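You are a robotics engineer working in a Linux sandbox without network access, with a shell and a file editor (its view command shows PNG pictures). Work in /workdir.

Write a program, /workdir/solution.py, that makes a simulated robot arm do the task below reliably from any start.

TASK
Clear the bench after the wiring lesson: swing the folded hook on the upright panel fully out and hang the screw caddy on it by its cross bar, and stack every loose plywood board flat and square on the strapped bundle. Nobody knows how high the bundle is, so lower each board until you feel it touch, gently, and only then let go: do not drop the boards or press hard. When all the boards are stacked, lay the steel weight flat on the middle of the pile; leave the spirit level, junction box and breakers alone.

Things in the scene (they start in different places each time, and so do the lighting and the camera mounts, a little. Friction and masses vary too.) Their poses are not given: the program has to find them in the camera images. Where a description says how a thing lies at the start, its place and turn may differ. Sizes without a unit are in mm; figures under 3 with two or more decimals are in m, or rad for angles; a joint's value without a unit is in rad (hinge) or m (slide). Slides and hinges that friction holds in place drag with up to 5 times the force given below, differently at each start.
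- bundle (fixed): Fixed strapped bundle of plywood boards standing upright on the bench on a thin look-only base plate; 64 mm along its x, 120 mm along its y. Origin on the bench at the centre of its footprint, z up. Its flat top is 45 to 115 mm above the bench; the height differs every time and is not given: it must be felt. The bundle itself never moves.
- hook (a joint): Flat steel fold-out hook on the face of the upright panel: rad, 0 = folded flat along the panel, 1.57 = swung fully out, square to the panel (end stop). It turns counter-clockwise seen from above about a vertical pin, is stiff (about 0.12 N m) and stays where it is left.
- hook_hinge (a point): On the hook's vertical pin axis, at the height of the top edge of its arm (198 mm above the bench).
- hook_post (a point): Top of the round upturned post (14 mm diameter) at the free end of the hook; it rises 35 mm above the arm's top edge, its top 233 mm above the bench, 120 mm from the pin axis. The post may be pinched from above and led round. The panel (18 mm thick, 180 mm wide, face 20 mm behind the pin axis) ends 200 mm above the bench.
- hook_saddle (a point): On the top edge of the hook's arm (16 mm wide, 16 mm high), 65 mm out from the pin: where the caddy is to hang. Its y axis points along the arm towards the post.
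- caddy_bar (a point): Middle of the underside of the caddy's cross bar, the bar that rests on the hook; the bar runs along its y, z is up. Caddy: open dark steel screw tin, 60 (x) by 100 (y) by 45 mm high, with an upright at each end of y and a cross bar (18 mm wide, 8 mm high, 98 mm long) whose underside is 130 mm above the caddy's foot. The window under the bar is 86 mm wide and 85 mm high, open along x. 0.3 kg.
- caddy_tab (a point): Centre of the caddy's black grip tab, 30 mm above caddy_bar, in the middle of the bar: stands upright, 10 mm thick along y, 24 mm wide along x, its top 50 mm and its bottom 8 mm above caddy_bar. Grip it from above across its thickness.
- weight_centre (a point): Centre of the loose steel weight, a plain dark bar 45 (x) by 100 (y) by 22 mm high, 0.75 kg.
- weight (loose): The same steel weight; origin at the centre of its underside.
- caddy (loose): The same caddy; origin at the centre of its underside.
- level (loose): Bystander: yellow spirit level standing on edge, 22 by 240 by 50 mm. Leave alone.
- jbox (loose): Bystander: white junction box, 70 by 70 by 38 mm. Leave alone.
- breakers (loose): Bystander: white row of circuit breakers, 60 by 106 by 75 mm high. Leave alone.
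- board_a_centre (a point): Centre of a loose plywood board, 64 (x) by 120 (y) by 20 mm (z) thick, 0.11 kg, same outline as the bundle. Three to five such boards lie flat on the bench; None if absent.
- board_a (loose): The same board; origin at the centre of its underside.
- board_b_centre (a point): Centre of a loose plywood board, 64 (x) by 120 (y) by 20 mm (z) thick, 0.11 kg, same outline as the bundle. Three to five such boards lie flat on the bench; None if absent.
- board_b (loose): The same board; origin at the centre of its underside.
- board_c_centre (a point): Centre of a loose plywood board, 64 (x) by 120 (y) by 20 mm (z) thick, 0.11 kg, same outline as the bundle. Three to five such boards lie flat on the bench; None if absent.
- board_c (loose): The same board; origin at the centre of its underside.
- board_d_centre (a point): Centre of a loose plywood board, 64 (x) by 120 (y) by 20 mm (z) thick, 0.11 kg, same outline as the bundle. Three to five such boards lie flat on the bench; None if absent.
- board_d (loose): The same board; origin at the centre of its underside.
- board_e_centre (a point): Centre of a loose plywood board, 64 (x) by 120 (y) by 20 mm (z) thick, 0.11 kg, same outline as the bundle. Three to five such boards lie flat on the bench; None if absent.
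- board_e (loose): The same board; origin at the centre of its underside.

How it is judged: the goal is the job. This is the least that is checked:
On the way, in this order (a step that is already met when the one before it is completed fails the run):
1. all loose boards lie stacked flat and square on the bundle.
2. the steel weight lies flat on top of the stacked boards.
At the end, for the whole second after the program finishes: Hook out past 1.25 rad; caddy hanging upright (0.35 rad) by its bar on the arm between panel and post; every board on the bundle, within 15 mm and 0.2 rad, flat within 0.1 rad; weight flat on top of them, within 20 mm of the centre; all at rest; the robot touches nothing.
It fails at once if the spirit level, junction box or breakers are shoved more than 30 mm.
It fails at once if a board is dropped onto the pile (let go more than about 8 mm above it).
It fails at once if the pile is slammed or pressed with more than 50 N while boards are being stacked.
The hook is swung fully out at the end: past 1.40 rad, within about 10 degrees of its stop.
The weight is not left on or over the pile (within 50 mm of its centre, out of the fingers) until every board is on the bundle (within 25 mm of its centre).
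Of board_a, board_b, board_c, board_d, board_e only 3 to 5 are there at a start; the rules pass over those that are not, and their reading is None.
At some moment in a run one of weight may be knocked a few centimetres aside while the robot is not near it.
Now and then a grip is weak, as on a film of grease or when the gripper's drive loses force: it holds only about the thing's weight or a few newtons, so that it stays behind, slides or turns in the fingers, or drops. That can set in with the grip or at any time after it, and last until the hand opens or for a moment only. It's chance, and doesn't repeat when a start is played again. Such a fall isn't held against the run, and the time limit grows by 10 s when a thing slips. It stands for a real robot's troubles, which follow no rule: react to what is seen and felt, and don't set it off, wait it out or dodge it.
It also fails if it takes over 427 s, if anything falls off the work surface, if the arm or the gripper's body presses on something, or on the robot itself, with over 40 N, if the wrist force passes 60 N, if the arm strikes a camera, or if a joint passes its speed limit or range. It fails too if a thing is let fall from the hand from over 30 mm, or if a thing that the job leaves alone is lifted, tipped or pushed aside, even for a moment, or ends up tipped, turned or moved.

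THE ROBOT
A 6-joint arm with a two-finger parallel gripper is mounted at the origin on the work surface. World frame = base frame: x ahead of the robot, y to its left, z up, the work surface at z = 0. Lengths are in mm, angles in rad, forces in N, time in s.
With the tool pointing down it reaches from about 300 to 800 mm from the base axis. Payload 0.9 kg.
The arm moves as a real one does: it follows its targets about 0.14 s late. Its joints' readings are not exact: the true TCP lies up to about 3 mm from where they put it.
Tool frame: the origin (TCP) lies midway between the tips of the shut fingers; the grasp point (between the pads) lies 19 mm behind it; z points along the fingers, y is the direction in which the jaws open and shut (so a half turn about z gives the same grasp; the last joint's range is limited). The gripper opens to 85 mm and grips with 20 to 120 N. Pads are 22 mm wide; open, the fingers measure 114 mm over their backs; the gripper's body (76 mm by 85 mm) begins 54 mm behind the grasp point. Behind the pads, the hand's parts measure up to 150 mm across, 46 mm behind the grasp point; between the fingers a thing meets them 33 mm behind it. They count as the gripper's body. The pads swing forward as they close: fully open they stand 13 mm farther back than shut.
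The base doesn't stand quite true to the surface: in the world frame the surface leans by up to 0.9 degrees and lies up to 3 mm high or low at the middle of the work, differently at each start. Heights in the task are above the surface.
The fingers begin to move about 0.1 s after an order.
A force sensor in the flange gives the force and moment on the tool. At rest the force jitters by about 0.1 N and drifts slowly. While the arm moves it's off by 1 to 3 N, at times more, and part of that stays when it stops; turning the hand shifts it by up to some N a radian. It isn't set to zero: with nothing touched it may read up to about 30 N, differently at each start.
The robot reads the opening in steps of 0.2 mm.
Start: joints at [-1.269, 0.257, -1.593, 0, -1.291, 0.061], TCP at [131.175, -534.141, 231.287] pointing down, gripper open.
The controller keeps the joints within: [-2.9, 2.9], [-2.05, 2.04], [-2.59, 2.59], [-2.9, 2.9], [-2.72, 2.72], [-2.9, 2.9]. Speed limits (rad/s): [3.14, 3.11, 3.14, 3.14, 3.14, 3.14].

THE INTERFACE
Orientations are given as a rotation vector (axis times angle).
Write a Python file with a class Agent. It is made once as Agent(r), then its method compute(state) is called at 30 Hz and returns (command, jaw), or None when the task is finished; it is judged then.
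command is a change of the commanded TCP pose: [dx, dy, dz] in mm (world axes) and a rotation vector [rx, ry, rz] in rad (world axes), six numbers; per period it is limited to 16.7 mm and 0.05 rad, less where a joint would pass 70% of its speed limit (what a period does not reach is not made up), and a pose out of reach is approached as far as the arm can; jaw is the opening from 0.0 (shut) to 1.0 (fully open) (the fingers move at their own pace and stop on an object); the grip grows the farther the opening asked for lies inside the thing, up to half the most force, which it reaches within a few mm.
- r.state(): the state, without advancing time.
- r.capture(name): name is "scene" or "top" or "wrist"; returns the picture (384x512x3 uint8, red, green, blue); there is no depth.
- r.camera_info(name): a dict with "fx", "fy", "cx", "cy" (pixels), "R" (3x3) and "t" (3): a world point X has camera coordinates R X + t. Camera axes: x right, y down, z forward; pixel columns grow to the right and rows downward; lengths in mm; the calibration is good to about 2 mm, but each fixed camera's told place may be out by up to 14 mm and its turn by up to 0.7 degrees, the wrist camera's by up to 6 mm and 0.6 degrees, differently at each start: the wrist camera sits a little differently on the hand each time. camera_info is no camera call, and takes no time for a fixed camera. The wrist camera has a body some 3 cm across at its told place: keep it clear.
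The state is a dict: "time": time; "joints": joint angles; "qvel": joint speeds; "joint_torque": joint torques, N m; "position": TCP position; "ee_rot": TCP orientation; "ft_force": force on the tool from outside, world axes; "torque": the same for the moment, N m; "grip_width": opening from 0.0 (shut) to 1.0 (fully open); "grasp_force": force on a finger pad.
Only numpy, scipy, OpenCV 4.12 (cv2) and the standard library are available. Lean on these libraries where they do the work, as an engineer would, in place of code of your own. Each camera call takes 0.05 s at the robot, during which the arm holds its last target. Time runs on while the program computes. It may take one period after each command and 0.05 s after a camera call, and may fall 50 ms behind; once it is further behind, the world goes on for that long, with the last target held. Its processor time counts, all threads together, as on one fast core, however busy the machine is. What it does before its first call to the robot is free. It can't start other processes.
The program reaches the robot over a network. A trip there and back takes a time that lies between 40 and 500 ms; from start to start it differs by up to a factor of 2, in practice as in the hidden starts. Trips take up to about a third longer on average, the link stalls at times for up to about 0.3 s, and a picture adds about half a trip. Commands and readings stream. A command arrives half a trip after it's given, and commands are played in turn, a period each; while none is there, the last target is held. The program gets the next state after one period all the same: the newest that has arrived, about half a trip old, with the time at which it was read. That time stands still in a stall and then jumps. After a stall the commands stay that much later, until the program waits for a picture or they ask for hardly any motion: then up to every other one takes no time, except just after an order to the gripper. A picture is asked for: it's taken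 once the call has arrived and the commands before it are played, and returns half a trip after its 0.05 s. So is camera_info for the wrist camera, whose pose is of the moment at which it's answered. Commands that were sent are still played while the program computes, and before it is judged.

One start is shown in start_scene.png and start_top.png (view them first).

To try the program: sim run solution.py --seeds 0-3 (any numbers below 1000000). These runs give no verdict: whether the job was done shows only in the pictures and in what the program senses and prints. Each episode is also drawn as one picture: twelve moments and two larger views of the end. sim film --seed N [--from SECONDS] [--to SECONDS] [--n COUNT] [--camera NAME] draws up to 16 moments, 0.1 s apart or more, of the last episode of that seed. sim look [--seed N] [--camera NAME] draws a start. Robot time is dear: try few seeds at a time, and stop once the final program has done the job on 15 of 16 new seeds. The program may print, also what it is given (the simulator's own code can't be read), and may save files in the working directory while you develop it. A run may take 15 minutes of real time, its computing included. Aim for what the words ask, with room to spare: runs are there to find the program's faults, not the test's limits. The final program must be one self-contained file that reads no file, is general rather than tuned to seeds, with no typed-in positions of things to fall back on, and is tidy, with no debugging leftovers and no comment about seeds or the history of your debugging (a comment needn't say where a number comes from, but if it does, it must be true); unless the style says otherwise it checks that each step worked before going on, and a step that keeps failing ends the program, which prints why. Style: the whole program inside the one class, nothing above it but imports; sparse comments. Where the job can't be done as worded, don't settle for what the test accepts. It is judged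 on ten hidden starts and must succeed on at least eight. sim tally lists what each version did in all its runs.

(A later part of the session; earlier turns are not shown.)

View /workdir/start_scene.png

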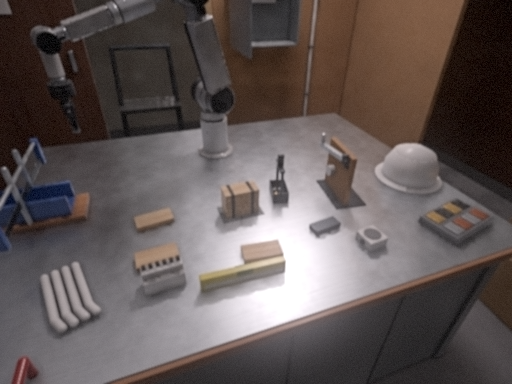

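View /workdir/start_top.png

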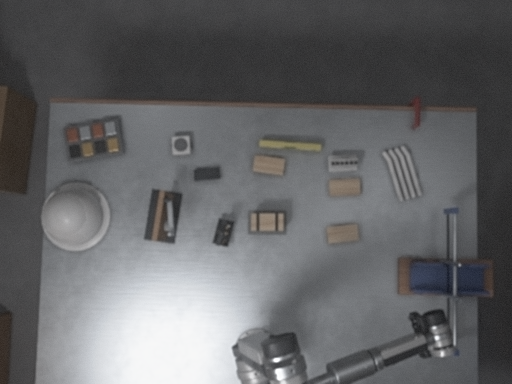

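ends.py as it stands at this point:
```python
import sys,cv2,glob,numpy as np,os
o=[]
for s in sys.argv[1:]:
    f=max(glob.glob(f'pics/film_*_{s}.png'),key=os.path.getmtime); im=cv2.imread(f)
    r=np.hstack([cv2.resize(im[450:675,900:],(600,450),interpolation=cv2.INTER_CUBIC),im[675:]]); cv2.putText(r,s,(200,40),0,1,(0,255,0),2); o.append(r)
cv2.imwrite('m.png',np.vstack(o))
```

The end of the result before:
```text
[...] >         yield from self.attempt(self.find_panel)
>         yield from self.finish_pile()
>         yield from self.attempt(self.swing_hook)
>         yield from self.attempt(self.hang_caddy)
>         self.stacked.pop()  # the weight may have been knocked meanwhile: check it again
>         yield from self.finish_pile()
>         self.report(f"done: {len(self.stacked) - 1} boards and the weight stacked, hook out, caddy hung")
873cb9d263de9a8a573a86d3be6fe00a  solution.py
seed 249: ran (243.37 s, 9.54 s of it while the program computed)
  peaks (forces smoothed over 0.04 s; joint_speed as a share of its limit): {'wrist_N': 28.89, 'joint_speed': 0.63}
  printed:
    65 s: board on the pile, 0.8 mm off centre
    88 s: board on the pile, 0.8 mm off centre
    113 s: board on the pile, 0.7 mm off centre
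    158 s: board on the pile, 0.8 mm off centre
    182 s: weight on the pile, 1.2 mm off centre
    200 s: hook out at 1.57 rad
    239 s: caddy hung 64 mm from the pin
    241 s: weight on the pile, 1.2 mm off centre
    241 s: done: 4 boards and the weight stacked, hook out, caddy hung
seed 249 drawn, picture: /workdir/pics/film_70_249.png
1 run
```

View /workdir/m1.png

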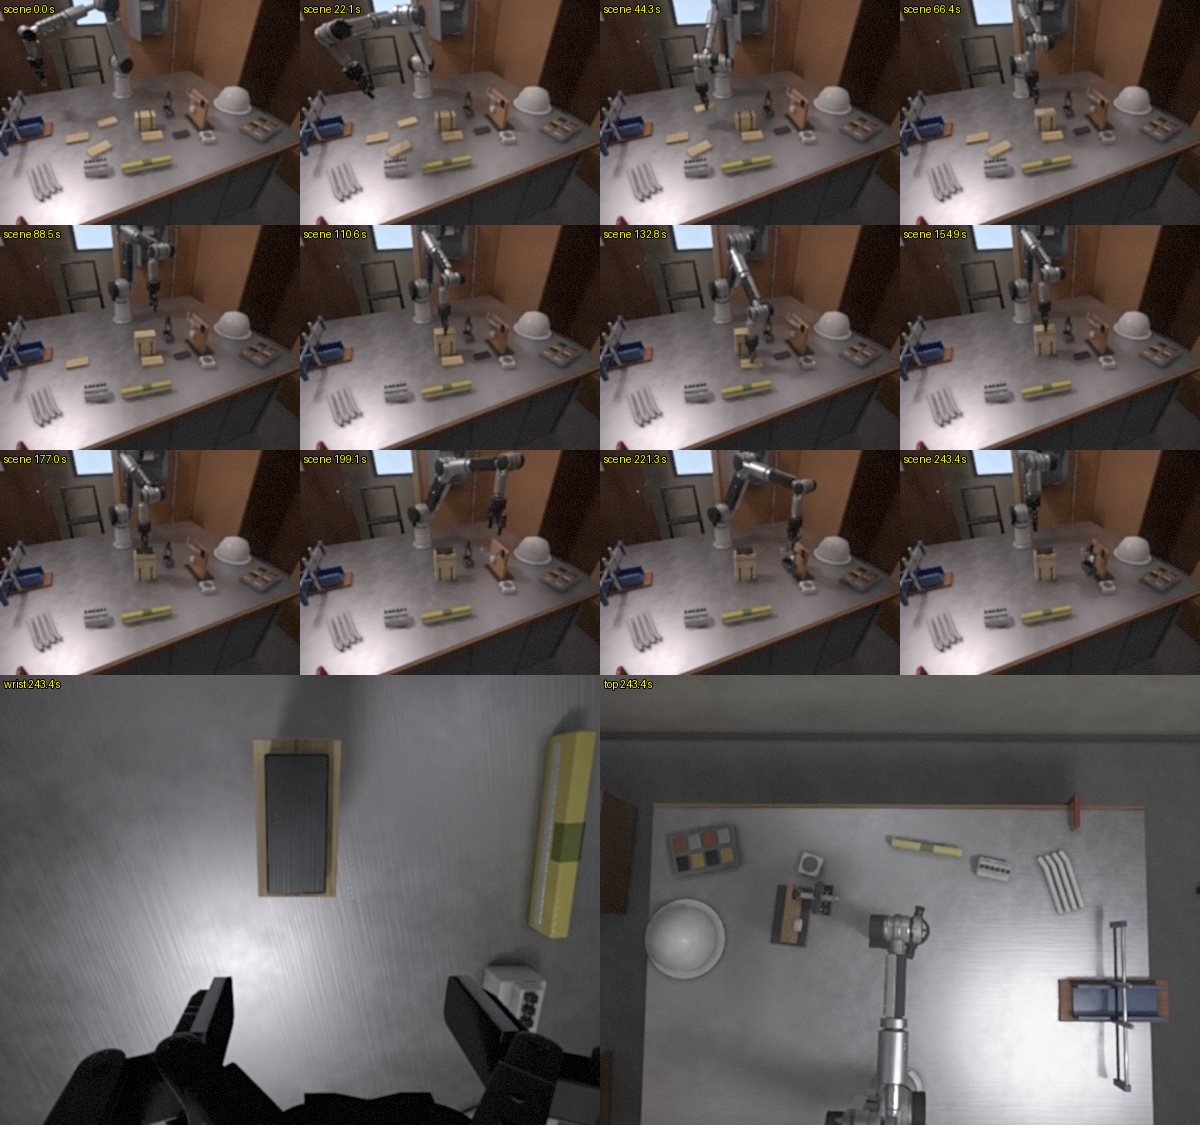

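```bash
cd /workdir && sim film --seed 249 --from 238.2 --to 239.1 --n 9 --camera wrist; cp $(ls -t pics/part_*_249.png | head -1) m1.png; sim run solution.py --seeds 260-263 | tee g1.txt | grep -v "on the pile, [01]\.\|drawn"; python3 ends.py 260 261 262 263
```

View /workdir/m1.png

View /workdir/m.png

```text
picture: /workdir/pics/part_12_249.png
seed 260: ran (197.19 s, 7.92 s of it while the program computed)
  peaks (forces smoothed over 0.04 s; joint_speed as a share of its limit): {'wrist_N': 25.29, 'joint_speed': 0.61}
  printed:
    144 s: weight on the pile, 2.1 mm off centre
    162 s: hook out at 1.57 rad
    193 s: caddy hung 64 mm from the pin
    195 s: weight on the pile, 5.1 mm off centre
    195 s: done: 3 boards and the weight stacked, hook out, caddy hung
seed 261: ran (228.56 s, 9.18 s of it while the program computed)
  peaks (forces smoothed over 0.04 s; joint_speed as a share of its limit): {'wrist_N': 27.26, 'joint_speed': 0.62}
  printed:
    43 s: the board slipped out of the fingers
    194 s: hook out at 1.57 rad
    224 s: caddy hung 65 mm from the pin
    227 s: done: 4 boards and the weight stacked, hook out, caddy hung
seed 262: ran (245.04 s, 9.44 s of it while the program computed)
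  peaks (forces smoothed over 0.04 s; joint_speed as a share of its limit): {'wrist_N': 26.57, 'joint_speed': 0.6}
  printed:
    210 s: hook out at 1.56 rad
    241 s: caddy hung 65 mm from the pin
    243 s: done: 5 boards and the weight stacked, hook out, caddy hung
seed 263: ran (196.25 s, 8.19 s of it while the program computed)
  peaks (forces smoothed over 0.04 s; joint_speed as a share of its limit): {'wrist_N': 25.01, 'joint_speed': 0.63}
  printed:
    161 s: hook out at 1.57 rad
    192 s: caddy hung 64 mm from the pin
    194 s: done: 3 boards and the weight stacked, hook out, caddy hung
4 run
```

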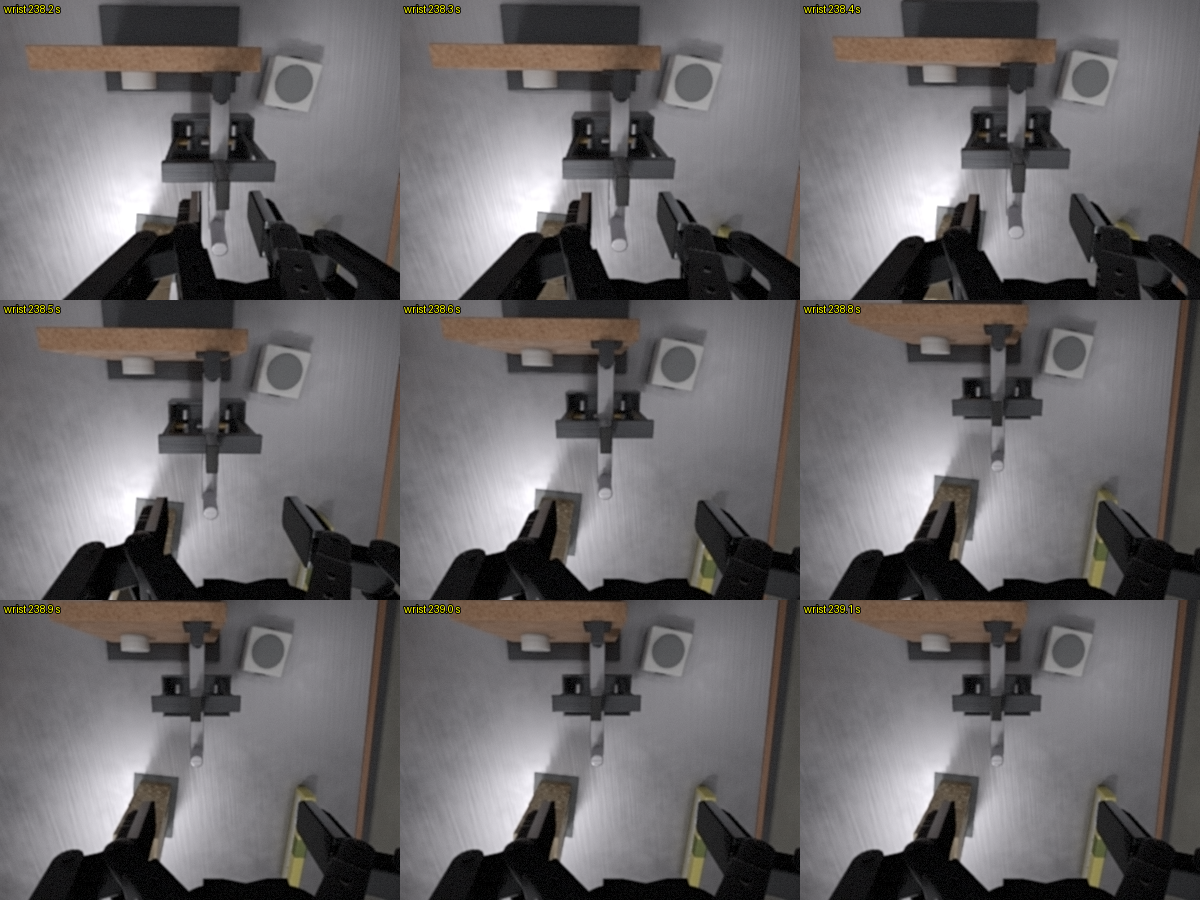

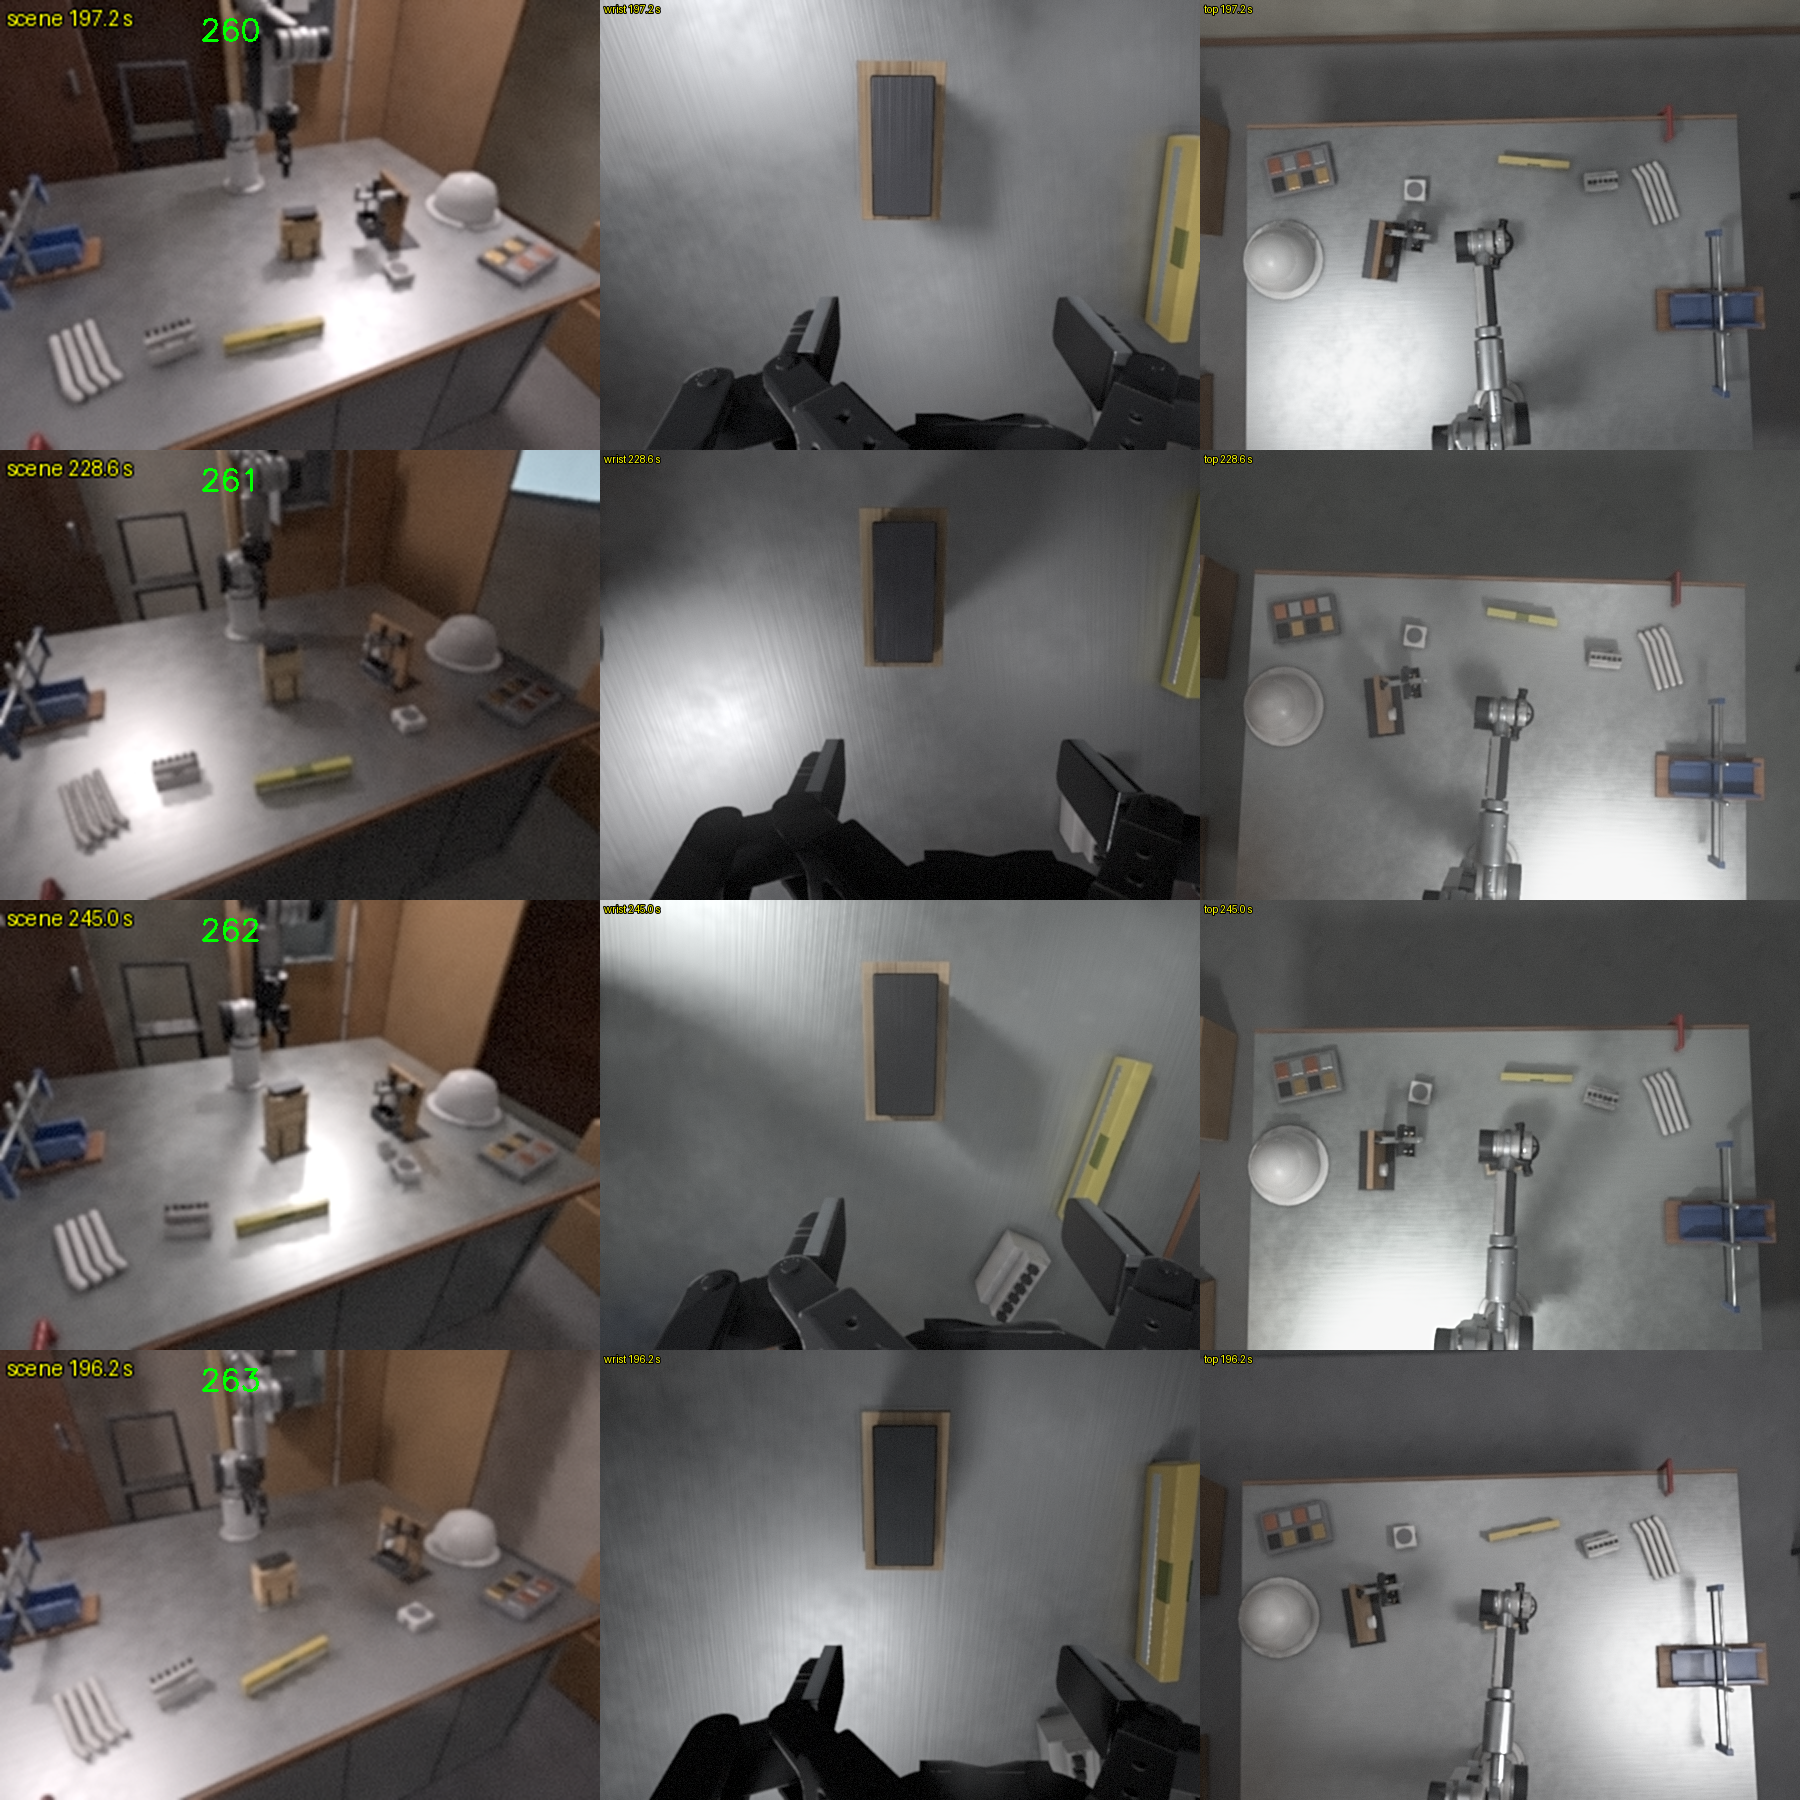

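```bash
cd /workdir && sim film --seed 260 --from 143.8 --to 196 --n 2 --camera wrist; cp $(ls -t pics/part_*_260.png | head -1) m1.png; sim run solution.py --seeds 264-267 | tee g2.txt | grep -v "on the pile, [01]\.\|drawn"; python3 ends.py 264 265 266 267
```

View /workdir/m1.png

View /workdir/m.png

```text
picture: /workdir/pics/part_13_260.png
seed 264: ran (282.07 s, 60.01 s of it while the program computed)
  peaks (forces smoothed over 0.04 s; joint_speed as a share of its limit): {'wrist_N': 29.56, 'joint_speed': 0.6}
  printed:
    21 s: the arm does not reach its target
    126 s: the board slipped out of the fingers
    176 s: the weight is not to be seen
    201 s: the weight is not to be seen
    226 s: the weight is not to be seen
    251 s: the weight is not to be seen
    275 s: the weight is not to be seen
    280 s: stopped: the weight is not to be seen (5 tries)
seed 265: ran (192.97 s, 8.17 s of it while the program computed)
  peaks (forces smoothed over 0.04 s; joint_speed as a share of its limit): {'wrist_N': 27.73, 'joint_speed': 0.63}
  printed:
    159 s: hook out at 1.56 rad
    188 s: caddy hung 65 mm from the pin
    191 s: done: 3 boards and the weight stacked, hook out, caddy hung
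seed 266: ran (202.02 s, 7.92 s of it while the program computed)
  peaks (forces smoothed over 0.04 s; joint_speed as a share of its limit): {'wrist_N': 27.77, 'joint_speed': 0.62}
  printed:
    166 s: hook out at 1.55 rad
    197 s: caddy hung 65 mm from the pin
    200 s: done: 3 boards and the weight stacked, hook out, caddy hung
seed 267: ran (227.97 s, 8.94 s of it while the program computed)
  peaks (forces smoothed over 0.04 s; joint_speed as a share of its limit): {'wrist_N': 30.92, 'joint_speed': 0.62}
  printed:
    194 s: hook out at 1.58 rad
    224 s: caddy hung 65 mm from the pin
    226 s: done: 4 boards and the weight stacked, hook out, caddy hung
4 run
```

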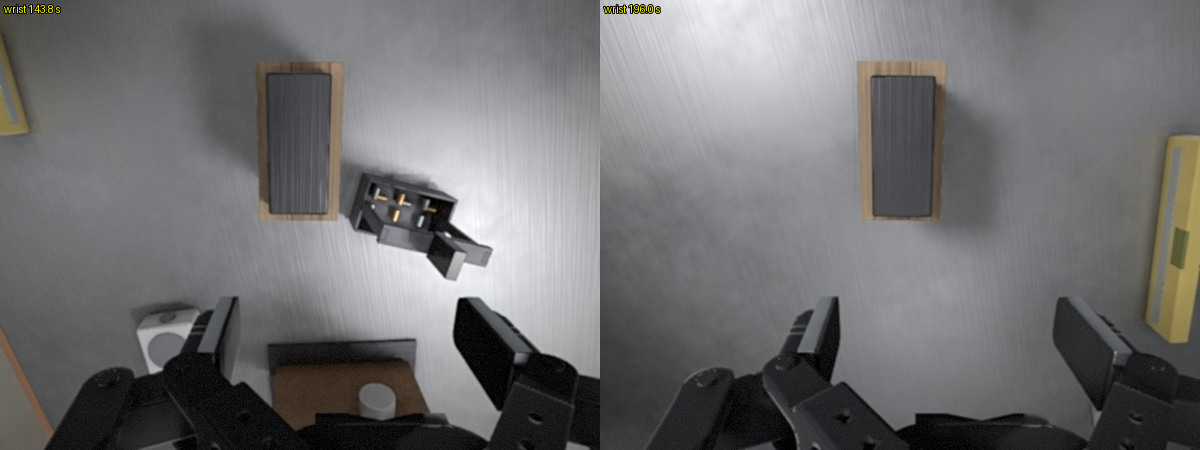

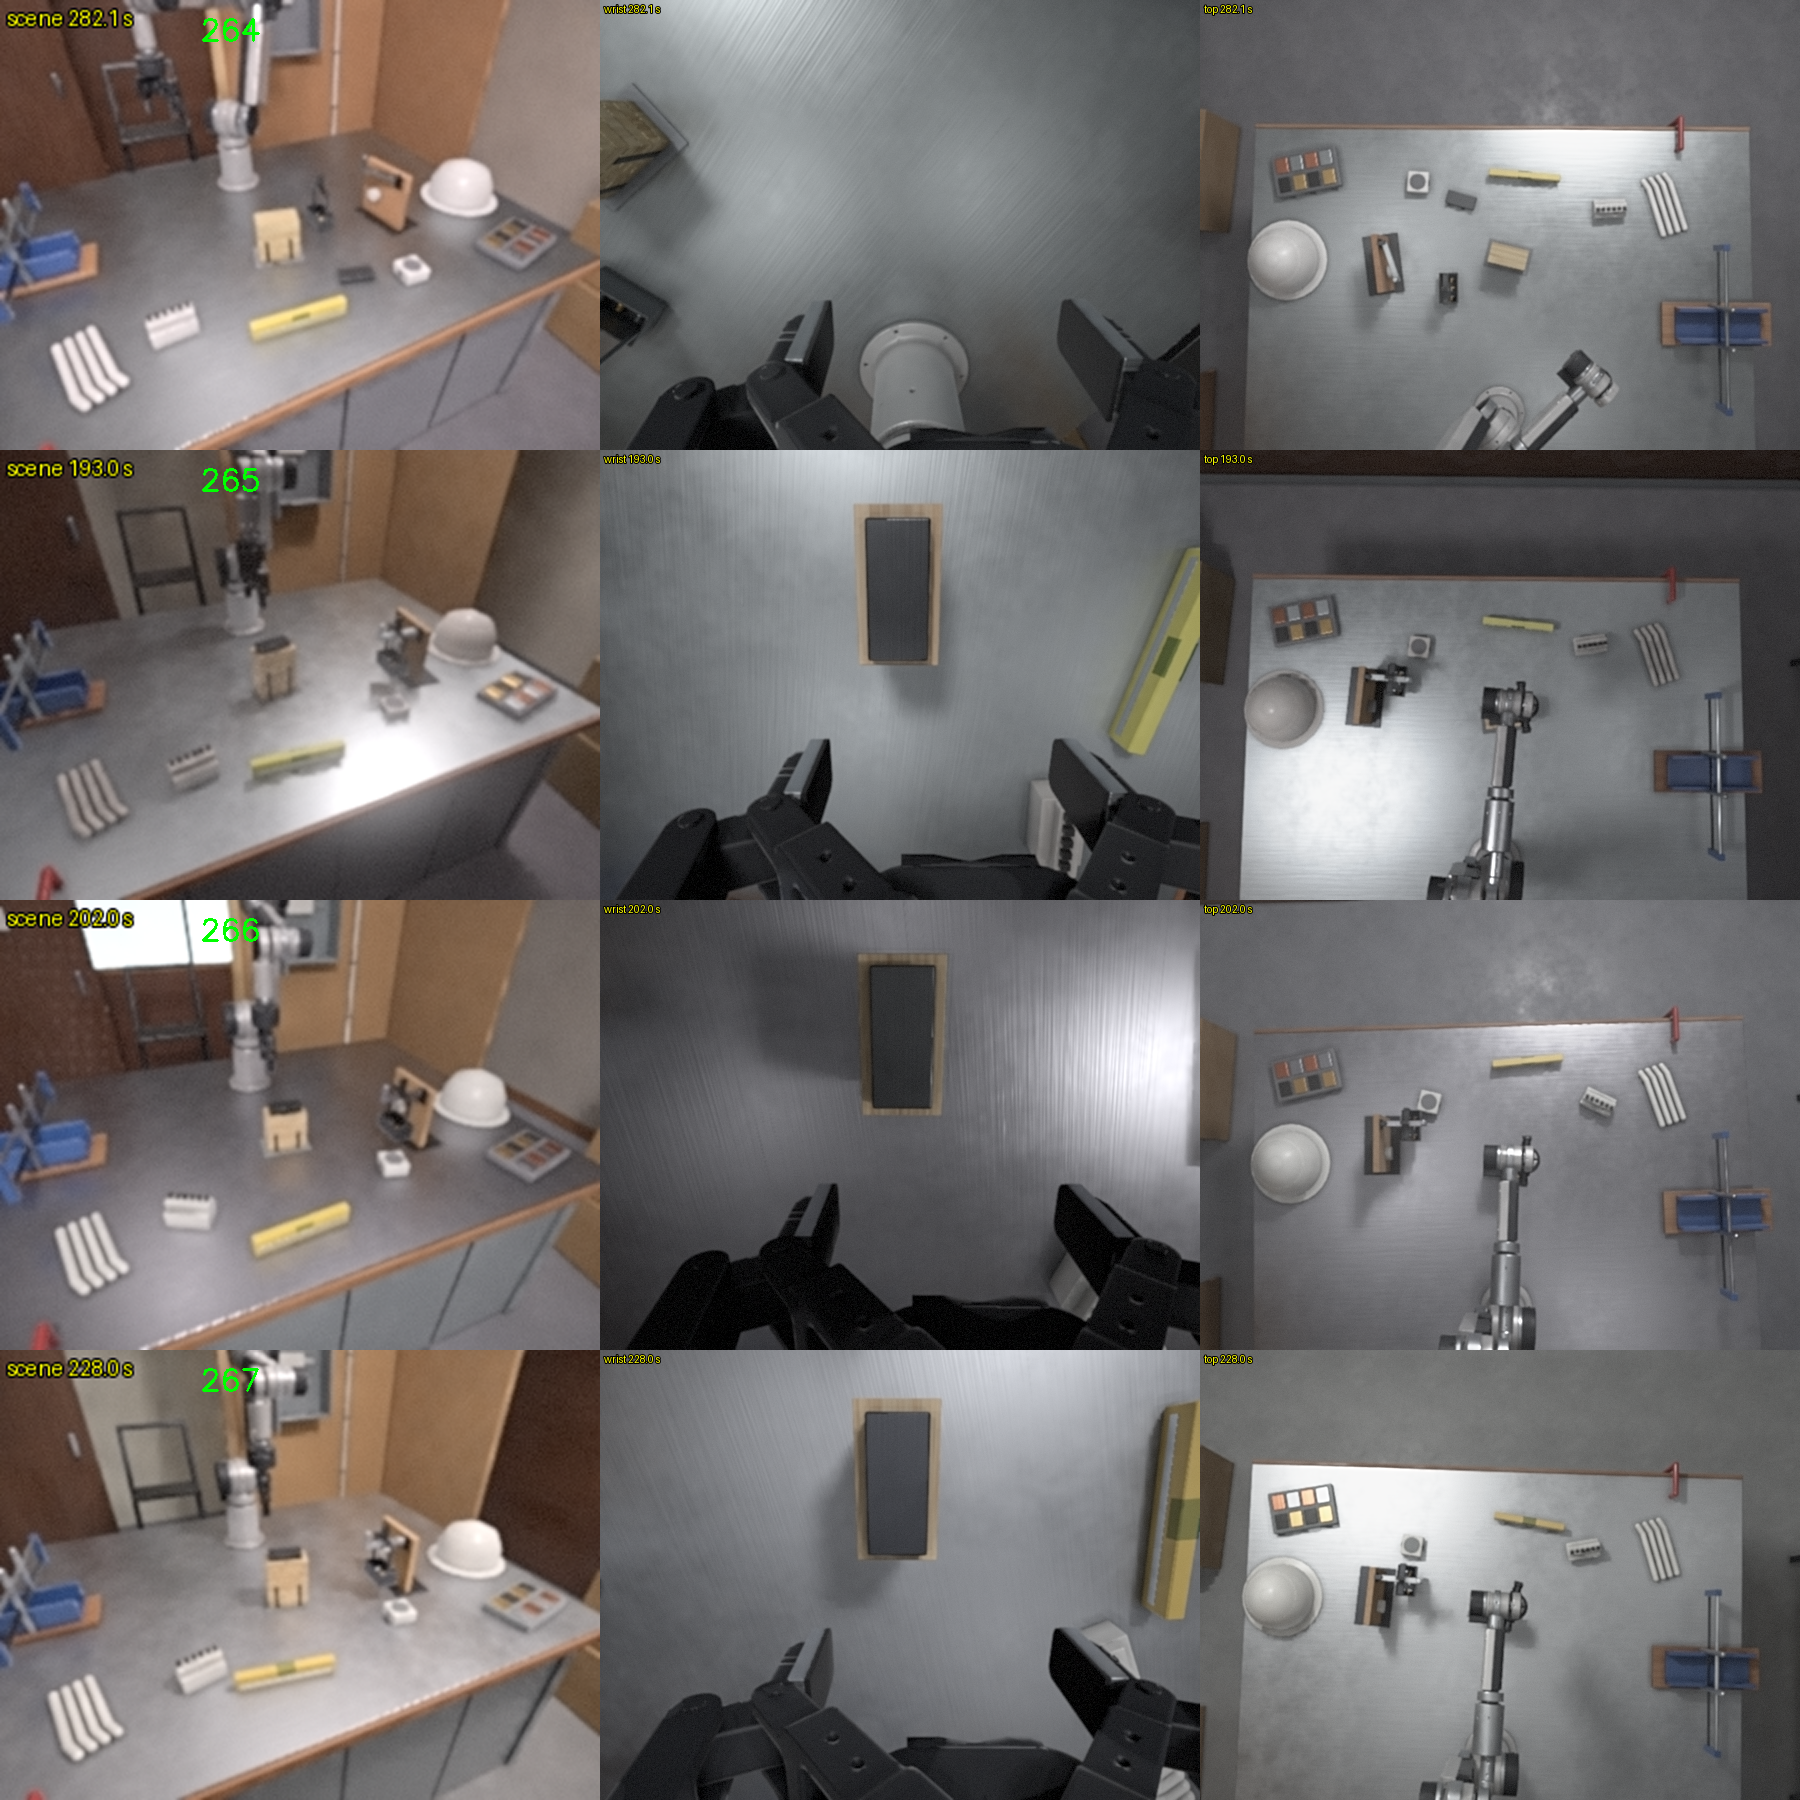

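```bash
cd /workdir && sim film --seed 264 --from 12 --to 42 --n 16 --camera scene; cp $(ls -t pics/part_*_264.png | head -1) m1.png; sim film --seed 264 --from 150 --to 202 --n 16 --camera top; cp $(ls -t pics/part_*_264.png | head -1) m2.png
```

View /workdir/m1.png

View /workdir/m2.png

```text
picture: /workdir/pics/part_14_264.png
picture: /workdir/pics/part_15_264.png
```

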